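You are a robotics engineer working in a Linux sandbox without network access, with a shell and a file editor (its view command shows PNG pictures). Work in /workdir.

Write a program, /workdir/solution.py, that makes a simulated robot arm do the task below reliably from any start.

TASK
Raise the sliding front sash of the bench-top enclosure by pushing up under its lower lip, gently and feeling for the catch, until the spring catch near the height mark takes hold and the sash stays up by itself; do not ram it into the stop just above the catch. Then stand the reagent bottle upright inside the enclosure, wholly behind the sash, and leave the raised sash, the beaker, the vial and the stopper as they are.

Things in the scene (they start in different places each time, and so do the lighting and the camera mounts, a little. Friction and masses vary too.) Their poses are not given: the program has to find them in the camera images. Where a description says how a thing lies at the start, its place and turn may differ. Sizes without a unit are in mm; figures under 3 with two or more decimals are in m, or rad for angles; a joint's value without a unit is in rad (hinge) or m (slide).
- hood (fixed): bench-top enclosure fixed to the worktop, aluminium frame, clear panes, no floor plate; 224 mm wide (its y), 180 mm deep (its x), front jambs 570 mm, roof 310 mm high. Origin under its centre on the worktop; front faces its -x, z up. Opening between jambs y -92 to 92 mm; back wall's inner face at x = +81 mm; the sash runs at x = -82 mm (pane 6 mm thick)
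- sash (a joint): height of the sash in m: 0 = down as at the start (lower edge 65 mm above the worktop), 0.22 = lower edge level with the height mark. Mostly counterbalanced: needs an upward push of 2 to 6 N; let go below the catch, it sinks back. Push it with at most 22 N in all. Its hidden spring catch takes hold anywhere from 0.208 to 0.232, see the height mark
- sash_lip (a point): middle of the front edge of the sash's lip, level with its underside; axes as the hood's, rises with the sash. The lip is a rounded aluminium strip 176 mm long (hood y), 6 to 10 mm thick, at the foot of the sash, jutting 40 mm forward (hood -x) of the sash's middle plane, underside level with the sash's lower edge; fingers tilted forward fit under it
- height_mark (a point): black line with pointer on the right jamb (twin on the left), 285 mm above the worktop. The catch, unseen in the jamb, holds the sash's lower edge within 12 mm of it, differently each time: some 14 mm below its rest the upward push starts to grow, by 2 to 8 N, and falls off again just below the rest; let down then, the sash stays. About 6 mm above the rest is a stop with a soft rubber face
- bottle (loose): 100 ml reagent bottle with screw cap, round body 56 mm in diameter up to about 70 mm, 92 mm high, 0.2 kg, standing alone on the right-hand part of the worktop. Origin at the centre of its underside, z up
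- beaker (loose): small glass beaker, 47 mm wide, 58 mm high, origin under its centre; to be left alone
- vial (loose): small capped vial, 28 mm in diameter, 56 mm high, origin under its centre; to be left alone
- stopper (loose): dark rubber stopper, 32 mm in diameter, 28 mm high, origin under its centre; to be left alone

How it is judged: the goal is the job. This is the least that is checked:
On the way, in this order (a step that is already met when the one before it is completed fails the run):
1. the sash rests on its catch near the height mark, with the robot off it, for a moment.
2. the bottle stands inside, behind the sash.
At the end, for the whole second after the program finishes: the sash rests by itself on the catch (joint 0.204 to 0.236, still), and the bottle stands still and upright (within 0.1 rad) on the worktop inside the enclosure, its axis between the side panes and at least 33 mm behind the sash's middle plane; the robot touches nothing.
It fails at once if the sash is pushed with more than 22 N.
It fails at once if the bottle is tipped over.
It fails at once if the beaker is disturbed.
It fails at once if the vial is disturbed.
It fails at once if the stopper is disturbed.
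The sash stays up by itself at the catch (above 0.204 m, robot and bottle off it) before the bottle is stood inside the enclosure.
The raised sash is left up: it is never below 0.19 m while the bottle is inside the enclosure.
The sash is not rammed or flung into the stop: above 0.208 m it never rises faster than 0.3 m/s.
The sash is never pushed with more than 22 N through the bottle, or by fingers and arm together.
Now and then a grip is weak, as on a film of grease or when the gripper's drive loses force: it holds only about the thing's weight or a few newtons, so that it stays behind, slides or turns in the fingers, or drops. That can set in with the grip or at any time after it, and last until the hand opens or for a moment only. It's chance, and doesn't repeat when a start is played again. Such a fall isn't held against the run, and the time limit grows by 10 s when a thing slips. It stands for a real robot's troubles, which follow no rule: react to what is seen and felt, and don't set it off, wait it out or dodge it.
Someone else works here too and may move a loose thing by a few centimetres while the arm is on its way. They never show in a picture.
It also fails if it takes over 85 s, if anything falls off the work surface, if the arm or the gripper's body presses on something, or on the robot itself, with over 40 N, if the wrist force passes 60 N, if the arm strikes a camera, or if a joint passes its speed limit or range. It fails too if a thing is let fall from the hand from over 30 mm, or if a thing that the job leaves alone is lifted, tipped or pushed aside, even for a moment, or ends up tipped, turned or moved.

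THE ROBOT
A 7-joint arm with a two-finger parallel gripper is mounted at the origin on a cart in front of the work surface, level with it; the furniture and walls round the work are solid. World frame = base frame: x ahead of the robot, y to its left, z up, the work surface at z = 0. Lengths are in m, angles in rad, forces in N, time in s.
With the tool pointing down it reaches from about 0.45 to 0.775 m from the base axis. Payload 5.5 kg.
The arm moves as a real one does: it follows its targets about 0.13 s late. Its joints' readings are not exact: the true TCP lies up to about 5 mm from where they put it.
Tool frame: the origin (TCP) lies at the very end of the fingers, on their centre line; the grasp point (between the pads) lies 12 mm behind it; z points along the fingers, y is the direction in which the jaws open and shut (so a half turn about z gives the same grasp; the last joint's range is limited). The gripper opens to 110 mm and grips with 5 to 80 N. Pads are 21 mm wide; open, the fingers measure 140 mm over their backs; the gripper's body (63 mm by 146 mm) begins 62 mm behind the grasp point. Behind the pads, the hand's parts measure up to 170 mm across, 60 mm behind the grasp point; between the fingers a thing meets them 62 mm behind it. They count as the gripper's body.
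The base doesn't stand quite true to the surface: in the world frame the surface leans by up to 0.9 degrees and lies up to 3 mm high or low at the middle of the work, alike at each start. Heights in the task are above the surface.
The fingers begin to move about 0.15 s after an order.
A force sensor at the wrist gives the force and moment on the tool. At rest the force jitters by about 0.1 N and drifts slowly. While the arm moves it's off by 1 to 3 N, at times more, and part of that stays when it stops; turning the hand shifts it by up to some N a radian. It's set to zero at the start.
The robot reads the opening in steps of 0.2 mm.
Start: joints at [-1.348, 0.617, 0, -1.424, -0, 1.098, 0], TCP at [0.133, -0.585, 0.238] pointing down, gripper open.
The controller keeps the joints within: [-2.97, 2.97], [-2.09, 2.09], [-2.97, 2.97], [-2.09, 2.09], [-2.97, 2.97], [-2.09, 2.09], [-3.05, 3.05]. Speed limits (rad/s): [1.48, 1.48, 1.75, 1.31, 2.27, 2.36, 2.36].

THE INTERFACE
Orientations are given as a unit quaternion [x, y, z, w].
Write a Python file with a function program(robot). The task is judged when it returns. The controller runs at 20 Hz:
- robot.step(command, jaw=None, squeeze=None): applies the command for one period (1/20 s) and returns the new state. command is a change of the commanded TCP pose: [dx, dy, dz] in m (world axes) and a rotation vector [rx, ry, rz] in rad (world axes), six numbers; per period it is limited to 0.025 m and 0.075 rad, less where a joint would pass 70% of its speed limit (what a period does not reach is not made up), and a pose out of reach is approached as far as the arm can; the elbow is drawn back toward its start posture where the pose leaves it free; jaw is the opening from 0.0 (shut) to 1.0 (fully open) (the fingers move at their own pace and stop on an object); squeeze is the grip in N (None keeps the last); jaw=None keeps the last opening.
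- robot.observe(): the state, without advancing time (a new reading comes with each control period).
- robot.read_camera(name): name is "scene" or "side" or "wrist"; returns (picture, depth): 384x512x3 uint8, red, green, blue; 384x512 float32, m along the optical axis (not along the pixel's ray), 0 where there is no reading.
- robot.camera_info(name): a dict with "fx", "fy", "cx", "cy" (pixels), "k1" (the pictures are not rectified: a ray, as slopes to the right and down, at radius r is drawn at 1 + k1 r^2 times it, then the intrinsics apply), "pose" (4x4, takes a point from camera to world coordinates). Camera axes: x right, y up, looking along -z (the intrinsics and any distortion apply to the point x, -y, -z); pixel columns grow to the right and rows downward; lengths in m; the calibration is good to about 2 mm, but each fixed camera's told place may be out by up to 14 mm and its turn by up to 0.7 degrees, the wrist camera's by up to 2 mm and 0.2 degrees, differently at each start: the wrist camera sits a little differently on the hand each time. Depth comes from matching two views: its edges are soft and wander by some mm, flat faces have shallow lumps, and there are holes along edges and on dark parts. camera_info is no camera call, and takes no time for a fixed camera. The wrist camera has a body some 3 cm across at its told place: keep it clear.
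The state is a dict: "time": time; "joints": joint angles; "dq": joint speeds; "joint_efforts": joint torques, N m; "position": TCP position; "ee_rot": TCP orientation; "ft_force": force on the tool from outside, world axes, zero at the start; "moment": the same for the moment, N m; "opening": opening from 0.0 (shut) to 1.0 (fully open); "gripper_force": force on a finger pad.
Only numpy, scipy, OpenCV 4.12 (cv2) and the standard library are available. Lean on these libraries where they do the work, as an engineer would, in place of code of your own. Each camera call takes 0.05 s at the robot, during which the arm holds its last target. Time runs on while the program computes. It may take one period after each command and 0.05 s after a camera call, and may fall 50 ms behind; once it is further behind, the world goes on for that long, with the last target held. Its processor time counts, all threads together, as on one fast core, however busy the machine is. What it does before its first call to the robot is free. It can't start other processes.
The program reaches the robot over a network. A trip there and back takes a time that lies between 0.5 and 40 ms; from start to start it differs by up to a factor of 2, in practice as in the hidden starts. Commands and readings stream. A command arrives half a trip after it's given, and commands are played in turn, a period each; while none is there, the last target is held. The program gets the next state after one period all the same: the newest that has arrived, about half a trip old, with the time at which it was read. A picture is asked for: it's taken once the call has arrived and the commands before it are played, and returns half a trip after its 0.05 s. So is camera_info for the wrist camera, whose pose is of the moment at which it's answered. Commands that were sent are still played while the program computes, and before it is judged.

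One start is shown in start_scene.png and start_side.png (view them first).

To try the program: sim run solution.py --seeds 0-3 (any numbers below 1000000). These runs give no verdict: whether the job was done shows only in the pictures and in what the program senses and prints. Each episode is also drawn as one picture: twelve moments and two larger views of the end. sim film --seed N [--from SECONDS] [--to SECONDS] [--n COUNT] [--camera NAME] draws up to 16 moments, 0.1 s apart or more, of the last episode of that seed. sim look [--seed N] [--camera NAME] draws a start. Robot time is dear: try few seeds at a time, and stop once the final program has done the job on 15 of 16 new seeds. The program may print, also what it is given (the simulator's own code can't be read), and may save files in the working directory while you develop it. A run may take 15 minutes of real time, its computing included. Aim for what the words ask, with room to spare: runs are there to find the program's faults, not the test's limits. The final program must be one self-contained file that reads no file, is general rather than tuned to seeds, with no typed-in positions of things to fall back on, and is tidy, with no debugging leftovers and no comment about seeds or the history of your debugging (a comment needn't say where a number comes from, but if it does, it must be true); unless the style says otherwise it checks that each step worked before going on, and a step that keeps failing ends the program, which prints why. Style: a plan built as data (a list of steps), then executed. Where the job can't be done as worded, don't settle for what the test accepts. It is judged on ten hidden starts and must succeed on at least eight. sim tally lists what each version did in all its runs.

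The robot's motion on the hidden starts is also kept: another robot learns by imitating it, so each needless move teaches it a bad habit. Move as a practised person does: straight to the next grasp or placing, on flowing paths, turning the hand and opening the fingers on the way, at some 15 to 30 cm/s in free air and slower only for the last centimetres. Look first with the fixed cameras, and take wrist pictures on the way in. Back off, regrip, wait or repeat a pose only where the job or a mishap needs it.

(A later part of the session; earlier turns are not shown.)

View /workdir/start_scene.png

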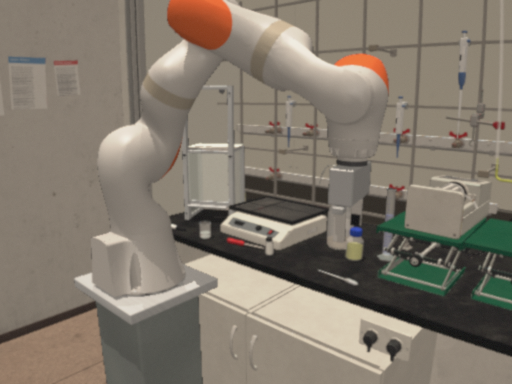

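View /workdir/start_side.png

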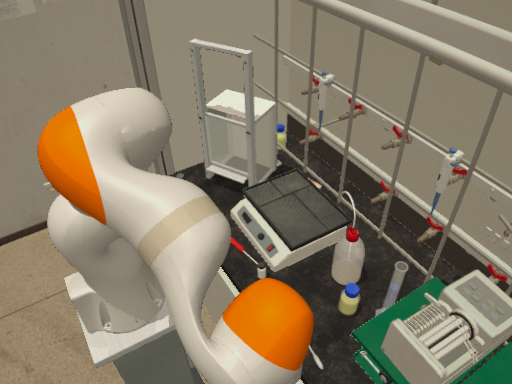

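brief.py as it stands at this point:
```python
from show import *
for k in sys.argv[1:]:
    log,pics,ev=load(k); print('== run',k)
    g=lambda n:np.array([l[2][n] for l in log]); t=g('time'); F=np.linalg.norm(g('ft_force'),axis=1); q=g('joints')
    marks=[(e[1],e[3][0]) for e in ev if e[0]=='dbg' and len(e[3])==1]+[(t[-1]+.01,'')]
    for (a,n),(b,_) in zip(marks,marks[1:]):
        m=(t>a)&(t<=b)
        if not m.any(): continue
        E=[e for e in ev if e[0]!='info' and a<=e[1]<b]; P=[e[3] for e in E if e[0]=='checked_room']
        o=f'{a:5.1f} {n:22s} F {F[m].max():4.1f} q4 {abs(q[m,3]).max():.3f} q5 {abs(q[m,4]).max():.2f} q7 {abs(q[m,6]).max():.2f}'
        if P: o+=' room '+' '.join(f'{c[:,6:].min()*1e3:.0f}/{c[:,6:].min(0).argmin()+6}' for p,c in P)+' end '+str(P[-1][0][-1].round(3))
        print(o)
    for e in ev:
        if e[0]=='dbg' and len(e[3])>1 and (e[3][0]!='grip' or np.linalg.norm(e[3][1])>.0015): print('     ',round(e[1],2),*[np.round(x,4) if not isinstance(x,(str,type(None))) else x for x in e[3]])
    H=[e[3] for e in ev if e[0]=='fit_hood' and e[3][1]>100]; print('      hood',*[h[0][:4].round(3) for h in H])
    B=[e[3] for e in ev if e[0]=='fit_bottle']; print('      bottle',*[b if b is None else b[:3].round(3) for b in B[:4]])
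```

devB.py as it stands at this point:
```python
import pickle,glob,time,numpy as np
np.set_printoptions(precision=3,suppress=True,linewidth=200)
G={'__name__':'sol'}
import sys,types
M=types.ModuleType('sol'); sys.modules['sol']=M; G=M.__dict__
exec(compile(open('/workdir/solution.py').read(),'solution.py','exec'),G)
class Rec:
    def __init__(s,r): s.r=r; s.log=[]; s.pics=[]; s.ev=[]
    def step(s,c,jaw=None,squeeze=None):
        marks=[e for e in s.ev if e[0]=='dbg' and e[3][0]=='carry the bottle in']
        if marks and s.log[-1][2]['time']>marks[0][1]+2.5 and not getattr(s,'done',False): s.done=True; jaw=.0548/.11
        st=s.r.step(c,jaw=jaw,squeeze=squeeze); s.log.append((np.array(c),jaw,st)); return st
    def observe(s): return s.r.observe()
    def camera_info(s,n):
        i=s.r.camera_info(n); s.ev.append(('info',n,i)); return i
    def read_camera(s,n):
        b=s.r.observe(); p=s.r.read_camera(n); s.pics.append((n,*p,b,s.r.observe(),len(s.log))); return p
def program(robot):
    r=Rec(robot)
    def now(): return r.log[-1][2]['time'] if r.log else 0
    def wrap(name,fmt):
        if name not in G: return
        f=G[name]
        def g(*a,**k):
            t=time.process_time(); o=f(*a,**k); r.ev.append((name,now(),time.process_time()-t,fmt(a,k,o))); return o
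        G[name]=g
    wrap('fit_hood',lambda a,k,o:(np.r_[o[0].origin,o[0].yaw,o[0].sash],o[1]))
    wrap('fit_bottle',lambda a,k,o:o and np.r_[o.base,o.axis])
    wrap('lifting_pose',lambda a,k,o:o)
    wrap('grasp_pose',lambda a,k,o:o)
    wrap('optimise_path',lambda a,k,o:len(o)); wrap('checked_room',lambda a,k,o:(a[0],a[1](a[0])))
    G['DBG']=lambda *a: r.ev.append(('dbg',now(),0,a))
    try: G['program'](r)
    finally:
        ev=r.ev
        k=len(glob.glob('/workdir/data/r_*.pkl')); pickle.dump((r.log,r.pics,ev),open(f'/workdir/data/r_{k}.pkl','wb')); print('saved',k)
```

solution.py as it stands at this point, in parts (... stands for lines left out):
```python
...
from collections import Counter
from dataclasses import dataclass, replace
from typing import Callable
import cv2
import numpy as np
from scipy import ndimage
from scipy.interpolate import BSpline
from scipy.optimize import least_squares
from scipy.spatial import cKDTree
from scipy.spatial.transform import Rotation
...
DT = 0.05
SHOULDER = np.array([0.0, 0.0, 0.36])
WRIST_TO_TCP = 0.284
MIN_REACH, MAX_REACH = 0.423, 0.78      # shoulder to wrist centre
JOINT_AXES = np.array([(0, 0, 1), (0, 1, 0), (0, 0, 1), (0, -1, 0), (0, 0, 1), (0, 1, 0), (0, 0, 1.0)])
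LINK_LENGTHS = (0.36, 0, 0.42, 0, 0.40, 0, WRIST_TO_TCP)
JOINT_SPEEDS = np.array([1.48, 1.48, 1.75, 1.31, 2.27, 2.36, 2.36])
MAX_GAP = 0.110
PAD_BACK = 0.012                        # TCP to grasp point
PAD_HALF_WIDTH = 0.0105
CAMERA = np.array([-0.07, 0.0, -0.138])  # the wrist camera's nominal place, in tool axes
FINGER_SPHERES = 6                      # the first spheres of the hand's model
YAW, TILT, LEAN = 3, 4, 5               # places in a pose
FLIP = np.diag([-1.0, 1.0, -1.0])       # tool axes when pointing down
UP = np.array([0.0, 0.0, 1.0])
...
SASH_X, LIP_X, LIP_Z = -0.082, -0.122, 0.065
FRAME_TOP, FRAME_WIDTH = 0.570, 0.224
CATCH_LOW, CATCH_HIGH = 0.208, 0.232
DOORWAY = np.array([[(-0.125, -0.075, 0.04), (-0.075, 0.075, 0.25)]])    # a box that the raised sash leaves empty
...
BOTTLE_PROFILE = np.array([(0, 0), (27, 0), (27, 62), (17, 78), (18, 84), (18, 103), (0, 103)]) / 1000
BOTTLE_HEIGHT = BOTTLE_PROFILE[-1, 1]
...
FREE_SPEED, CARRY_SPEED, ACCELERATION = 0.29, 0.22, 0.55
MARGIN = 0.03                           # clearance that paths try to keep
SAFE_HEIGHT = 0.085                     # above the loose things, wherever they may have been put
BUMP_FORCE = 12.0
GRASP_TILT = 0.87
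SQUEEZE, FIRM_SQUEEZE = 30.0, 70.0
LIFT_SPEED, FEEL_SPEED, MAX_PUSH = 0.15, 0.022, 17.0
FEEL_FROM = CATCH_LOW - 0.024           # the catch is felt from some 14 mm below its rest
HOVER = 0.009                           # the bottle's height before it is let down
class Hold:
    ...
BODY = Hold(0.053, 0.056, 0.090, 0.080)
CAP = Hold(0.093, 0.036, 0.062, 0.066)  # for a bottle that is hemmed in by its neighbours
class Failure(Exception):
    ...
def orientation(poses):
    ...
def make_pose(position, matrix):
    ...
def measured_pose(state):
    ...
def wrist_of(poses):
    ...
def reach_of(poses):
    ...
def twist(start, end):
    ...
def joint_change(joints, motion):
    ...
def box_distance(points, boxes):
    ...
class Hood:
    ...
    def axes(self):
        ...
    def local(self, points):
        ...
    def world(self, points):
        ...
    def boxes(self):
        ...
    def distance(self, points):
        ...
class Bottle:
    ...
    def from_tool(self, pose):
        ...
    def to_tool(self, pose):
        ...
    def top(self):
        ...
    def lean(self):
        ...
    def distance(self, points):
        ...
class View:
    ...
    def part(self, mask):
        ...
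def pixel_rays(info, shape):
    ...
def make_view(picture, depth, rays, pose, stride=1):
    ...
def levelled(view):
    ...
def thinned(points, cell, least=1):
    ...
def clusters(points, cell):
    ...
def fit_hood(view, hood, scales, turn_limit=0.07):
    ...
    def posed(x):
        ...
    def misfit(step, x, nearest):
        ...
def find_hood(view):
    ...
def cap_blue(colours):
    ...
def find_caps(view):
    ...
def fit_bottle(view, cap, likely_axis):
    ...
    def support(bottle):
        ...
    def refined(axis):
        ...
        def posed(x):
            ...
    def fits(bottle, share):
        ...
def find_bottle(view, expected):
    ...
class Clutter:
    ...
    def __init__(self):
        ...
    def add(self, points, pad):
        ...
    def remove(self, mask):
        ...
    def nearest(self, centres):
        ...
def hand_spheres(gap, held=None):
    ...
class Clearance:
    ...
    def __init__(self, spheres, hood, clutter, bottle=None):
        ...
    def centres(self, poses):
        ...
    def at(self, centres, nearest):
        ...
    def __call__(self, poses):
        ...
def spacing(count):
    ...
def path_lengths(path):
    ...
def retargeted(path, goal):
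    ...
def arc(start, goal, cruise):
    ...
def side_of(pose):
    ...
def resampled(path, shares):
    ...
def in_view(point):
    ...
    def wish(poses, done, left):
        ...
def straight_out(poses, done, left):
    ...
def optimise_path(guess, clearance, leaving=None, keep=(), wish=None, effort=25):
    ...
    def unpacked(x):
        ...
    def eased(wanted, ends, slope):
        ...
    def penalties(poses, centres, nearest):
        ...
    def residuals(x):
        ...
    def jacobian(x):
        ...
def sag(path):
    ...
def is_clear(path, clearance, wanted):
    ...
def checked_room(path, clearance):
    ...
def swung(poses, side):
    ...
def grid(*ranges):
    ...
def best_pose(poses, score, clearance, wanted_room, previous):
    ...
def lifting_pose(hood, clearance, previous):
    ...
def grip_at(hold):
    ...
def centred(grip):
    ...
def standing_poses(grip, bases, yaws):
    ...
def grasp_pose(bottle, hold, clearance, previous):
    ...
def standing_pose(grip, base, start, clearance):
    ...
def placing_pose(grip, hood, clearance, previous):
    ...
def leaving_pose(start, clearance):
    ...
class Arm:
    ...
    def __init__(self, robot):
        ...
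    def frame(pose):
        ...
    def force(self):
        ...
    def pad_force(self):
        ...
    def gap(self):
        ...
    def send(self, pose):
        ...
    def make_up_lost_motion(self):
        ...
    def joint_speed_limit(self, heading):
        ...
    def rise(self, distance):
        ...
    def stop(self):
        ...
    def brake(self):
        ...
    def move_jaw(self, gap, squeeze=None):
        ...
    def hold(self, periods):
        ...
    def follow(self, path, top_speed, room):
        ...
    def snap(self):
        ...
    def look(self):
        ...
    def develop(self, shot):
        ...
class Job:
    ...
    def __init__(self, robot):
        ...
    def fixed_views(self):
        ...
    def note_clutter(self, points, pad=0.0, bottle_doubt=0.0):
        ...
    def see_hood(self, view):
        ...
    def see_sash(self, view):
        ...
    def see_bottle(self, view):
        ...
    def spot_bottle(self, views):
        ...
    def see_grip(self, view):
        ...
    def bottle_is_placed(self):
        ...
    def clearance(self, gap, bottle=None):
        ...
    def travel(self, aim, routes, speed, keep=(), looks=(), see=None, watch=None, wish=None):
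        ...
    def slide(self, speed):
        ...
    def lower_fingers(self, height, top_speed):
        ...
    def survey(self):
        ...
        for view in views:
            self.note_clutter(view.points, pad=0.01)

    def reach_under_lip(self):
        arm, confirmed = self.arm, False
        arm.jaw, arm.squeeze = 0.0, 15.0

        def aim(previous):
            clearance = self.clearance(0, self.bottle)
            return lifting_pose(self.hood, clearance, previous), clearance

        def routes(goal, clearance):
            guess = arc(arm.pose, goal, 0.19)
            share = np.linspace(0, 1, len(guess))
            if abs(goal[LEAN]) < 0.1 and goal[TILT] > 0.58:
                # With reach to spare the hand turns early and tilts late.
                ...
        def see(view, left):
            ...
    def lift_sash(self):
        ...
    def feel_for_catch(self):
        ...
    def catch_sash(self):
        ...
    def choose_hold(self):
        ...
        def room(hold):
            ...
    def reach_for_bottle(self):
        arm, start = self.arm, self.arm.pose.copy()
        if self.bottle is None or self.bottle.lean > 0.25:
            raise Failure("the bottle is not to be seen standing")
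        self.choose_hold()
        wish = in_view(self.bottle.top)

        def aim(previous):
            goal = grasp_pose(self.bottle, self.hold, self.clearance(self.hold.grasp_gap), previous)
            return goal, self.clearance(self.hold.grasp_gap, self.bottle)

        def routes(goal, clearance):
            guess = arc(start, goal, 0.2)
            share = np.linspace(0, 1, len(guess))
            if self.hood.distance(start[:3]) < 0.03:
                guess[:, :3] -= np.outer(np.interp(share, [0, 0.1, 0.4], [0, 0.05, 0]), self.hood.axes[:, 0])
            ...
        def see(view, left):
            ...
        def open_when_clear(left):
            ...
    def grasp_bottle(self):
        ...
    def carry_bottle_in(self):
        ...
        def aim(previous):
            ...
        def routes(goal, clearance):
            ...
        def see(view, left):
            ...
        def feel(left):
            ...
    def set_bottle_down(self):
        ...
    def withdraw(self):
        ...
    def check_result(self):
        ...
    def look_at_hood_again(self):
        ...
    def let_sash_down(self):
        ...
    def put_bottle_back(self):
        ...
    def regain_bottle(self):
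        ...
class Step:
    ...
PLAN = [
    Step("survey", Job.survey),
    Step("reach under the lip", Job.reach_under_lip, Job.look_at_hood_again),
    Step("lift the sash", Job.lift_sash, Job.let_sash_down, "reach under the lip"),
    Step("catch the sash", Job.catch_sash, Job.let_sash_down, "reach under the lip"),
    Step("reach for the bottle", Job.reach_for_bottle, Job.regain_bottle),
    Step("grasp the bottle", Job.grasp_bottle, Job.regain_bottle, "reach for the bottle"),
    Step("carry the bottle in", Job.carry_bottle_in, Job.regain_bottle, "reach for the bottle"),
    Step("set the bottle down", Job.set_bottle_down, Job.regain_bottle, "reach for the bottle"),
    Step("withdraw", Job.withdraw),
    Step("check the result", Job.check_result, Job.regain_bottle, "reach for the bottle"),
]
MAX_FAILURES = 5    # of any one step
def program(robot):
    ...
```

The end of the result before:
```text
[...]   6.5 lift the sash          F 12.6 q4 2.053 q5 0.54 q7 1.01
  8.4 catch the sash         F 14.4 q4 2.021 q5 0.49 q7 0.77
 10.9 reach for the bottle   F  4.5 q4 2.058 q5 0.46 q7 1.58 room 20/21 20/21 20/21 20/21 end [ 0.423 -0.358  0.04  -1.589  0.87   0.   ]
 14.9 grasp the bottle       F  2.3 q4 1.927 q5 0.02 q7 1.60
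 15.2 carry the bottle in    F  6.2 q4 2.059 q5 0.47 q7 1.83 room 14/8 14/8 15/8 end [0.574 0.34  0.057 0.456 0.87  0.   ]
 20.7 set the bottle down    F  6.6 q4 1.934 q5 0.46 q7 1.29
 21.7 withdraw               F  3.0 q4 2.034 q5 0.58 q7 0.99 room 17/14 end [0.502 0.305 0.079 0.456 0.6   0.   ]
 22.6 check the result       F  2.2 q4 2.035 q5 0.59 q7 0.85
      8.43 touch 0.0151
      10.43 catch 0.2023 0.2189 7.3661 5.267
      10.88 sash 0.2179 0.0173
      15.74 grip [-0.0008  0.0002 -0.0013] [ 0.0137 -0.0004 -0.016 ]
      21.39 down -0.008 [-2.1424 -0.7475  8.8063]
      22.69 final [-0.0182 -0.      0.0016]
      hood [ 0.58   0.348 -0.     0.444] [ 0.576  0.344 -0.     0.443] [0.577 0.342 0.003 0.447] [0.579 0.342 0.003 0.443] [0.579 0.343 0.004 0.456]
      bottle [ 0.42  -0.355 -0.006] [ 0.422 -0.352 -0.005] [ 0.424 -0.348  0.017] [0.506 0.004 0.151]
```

```bash
cd /workdir && python3 - <<'E'
def sub(s,a,b,n=1):
    assert s.count(a)==n,(s.count(a),a); return s.replace(a,b)
s=open('job.py').read()
s=sub(s,"""        def aim(previous):
            goal = grasp_pose(""","""        def aim(previous):
            if previous is None and self.bottle.distance(start[:3]) < 0.05:
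                previous = start    # a second try is made from where the hand is
            goal = grasp_pose(""")
open('job.py','w').write(s)
E
cat base.py job.py > solution.py; sed -i 's/jaw=.0548\/.11/jaw=.0585\/.11/' devB.py; sim run devA.py --seeds 30; sim run devB.py --seeds 29; python3 brief.py 40 41
```

```text
seed 30: ran (27.07 s, 0.56 s of it while the program computed)
  peaks (forces smoothed over 0.04 s; joint_speed as a share of its limit): {'wrist_N': 17.09, 'joint_speed': 0.57}
  printed:
    carry the bottle in: the bottle is slipping in the fingers
    Done: the sash is on its catch and the bottle stands inside.
    saved 40
seed 30 drawn, picture: /workdir/pics/film_75_30.png
1 run
seed 29: ran (27.65 s, 0.95 s of it while the program computed)
  peaks (forces smoothed over 0.04 s; joint_speed as a share of its limit): {'wrist_N': 18.75, 'joint_speed': 0.57}
  printed:
    carry the bottle in: the bottle is slipping in the fingers
    Done: the sash is on its catch and the bottle stands inside.
    saved 41
seed 29 drawn, picture: /workdir/pics/film_76_29.png
1 run
== run 40
  0.0 reach under the lip    F  4.0 q4 2.058 q5 0.53 q7 1.61 room 20/7 20/7 18/26 end [0.443 0.312 0.032 0.564 0.696 0.56 ]
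  6.0 lift the sash          F 11.1 q4 2.053 q5 0.65 q7 1.55
  8.0 catch the sash         F 13.7 q4 2.047 q5 0.70 q7 1.25
 10.3 reach for the bottle   F  4.6 q4 2.059 q5 0.70 q7 1.73 room 20/26 20/21 20/21 20/21 end [ 0.465 -0.368  0.04  -1.558  0.87   0.   ]
 13.9 grasp the bottle       F  2.1 q4 1.820 q5 0.19 q7 1.75
 14.2 carry the bottle in    F  2.7 q4 1.858 q5 0.24 q7 1.75 room 13/8 end [0.559 0.327 0.054 0.564 0.87  0.   ]
 15.0 carry the bottle in*   F  1.3 q4 1.863 q5 0.29 q7 1.77 room 44/17 end [ 0.465 -0.36   0.092 -1.558  0.858  0.   ]
 17.2 reach for the bottle   F  2.0 q4 1.850 q5 0.29 q7 1.81 room 20/21 20/21 end [ 0.466 -0.367  0.041 -1.555  0.87   0.   ]
 17.9 grasp the bottle       F  2.5 q4 1.815 q5 0.28 q7 1.82
 18.2 carry the bottle in    F  5.0 q4 2.060 q5 0.57 q7 1.98 room 13/8 13/8 14/8 end [0.562 0.326 0.058 0.563 0.87  0.   ]
 23.6 set the bottle down    F 17.6 q4 1.985 q5 0.51 q7 1.35
 24.8 withdraw               F  2.1 q4 2.049 q5 0.87 q7 1.15 room 17/9 end [ 0.503  0.288  0.057  0.563  0.6   -0.   ]
 25.6 check the result       F  1.5 q4 2.050 q5 0.88 q7 1.15
      7.95 touch 0.0132
      9.85 catch 0.2015 0.2168 8.0449 4.7789
      10.3 sash 0.2168 0.0178
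      14.5 grip [0.0031 0.0012 0.0011] [ 0.006   0.0177 -0.0068]
      14.72 grip [0.0106 0.0009 0.0115] [ 0.0045  0.0174 -0.0051]
      14.72 FAIL the bottle is slipping in the fingers
      14.97 grip [ 0.0145 -0.0009  0.0212] [ 0.0038  0.0216 -0.0041]
      16.74 down -0.0142 [ 0.019   0.4635 -0.1665]
      16.74 grip [-0.004   0.0011 -0.0049] [ 0.0065  0.012  -0.0073]
      18.64 grip [ 0.0004  0.0019 -0.0005] [ 0.0078  0.027  -0.0086]
      20.92 grip [-0.0001  0.0017  0.0001] [ 0.0057  0.0253 -0.0062]
      22.38 grip [-0.0002  0.0019  0.    ] [ 0.0054  0.0312 -0.0056]
      23.1 grip [0.     0.0018 0.    ] [ 0.008   0.0264 -0.0089]
      24.5 down -0.0093 [-3.9851 -1.3864 10.5688]
      25.7 final [-0.0187  0.0006 -0.0001]
      hood [0.569 0.331 0.001 0.558] [ 0.568  0.328 -0.     0.53 ] [ 0.565  0.331 -0.     0.564] [0.568 0.329 0.003 0.559] [0.567 0.329 0.004 0.563]
      bottle [ 0.463 -0.359 -0.005] [ 0.463 -0.361 -0.007] [ 0.463 -0.361 -0.006] [ 0.463 -0.361 -0.005]
== run 41
  0.0 reach under the lip    F  5.1 q4 2.060 q5 0.46 q7 1.35 room 18/11 20/26 20/26 end [0.453 0.338 0.029 0.447 0.556 0.07 ]
  6.6 lift the sash          F 12.7 q4 2.053 q5 0.52 q7 1.00
  8.5 catch the sash         F 14.5 q4 2.021 q5 0.48 q7 0.76
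 10.9 reach for the bottle   F  4.5 q4 2.058 q5 0.45 q7 1.57 room 20/21 20/21 20/21 20/21 end [ 0.423 -0.358  0.04  -1.589  0.87   0.   ]
 14.9 grasp the bottle       F  2.8 q4 1.927 q5 0.04 q7 1.60
 15.2 carry the bottle in    F  5.4 q4 1.963 q5 0.06 q7 1.61 room 14/8 end [0.571 0.339 0.057 0.447 0.87  0.   ]
 16.1 carry the bottle in*   F 19.4 q4 1.967 q5 0.10 q7 1.61 room 67/19 end [ 0.423 -0.357  0.06  -1.539  0.829  0.   ]
 17.8 reach for the bottle   F  2.1 q4 1.960 q5 0.10 q7 1.67 room 20/21 20/21 end [ 0.422 -0.355  0.042 -1.587  0.87   0.   ]
 18.5 grasp the bottle       F  2.6 q4 1.933 q5 0.08 q7 1.69
 18.9 carry the bottle in    F  5.9 q4 2.059 q5 0.51 q7 1.90 room 15/8 15/8 15/8 end [0.574 0.339 0.059 0.45  0.87  0.   ]
 24.2 set the bottle down    F 19.2 q4 1.937 q5 0.47 q7 1.33
 25.3 withdraw               F  3.1 q4 2.035 q5 0.70 q7 1.06 room 17/14 end [0.502 0.304 0.08  0.451 0.6   0.   ]
 26.2 check the result       F  1.8 q4 2.036 q5 0.70 q7 1.01
      8.53 touch 0.0151
      10.47 catch 0.2023 0.2187 7.7305 4.529
      10.93 sash 0.2178 0.0173
      15.47 grip [-0.0005  0.0003 -0.0015] [ 0.0165  0.0043 -0.0191]
      15.86 grip [0.0097 0.0005 0.0079] [ 0.027   0.0049 -0.0307]
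      15.86 FAIL the bottle is slipping in the fingers
      17.4 down -0.0073 [-1.0731  1.5064 10.928 ]
      24.97 down -0.0084 [-3.5119 -2.035  13.6902]
      26.27 final [-0.018  -0.0001  0.0011]
      hood [ 0.58   0.348 -0.     0.444] [ 0.576  0.344 -0.     0.443] [0.577 0.342 0.003 0.447] [0.579 0.342 0.003 0.444] [0.579 0.342 0.004 0.45 ]
      bottle [ 0.42  -0.354 -0.006] [ 0.422 -0.352 -0.005] [ 0.423 -0.35  -0.004] [ 0.424 -0.349  0.004]
```

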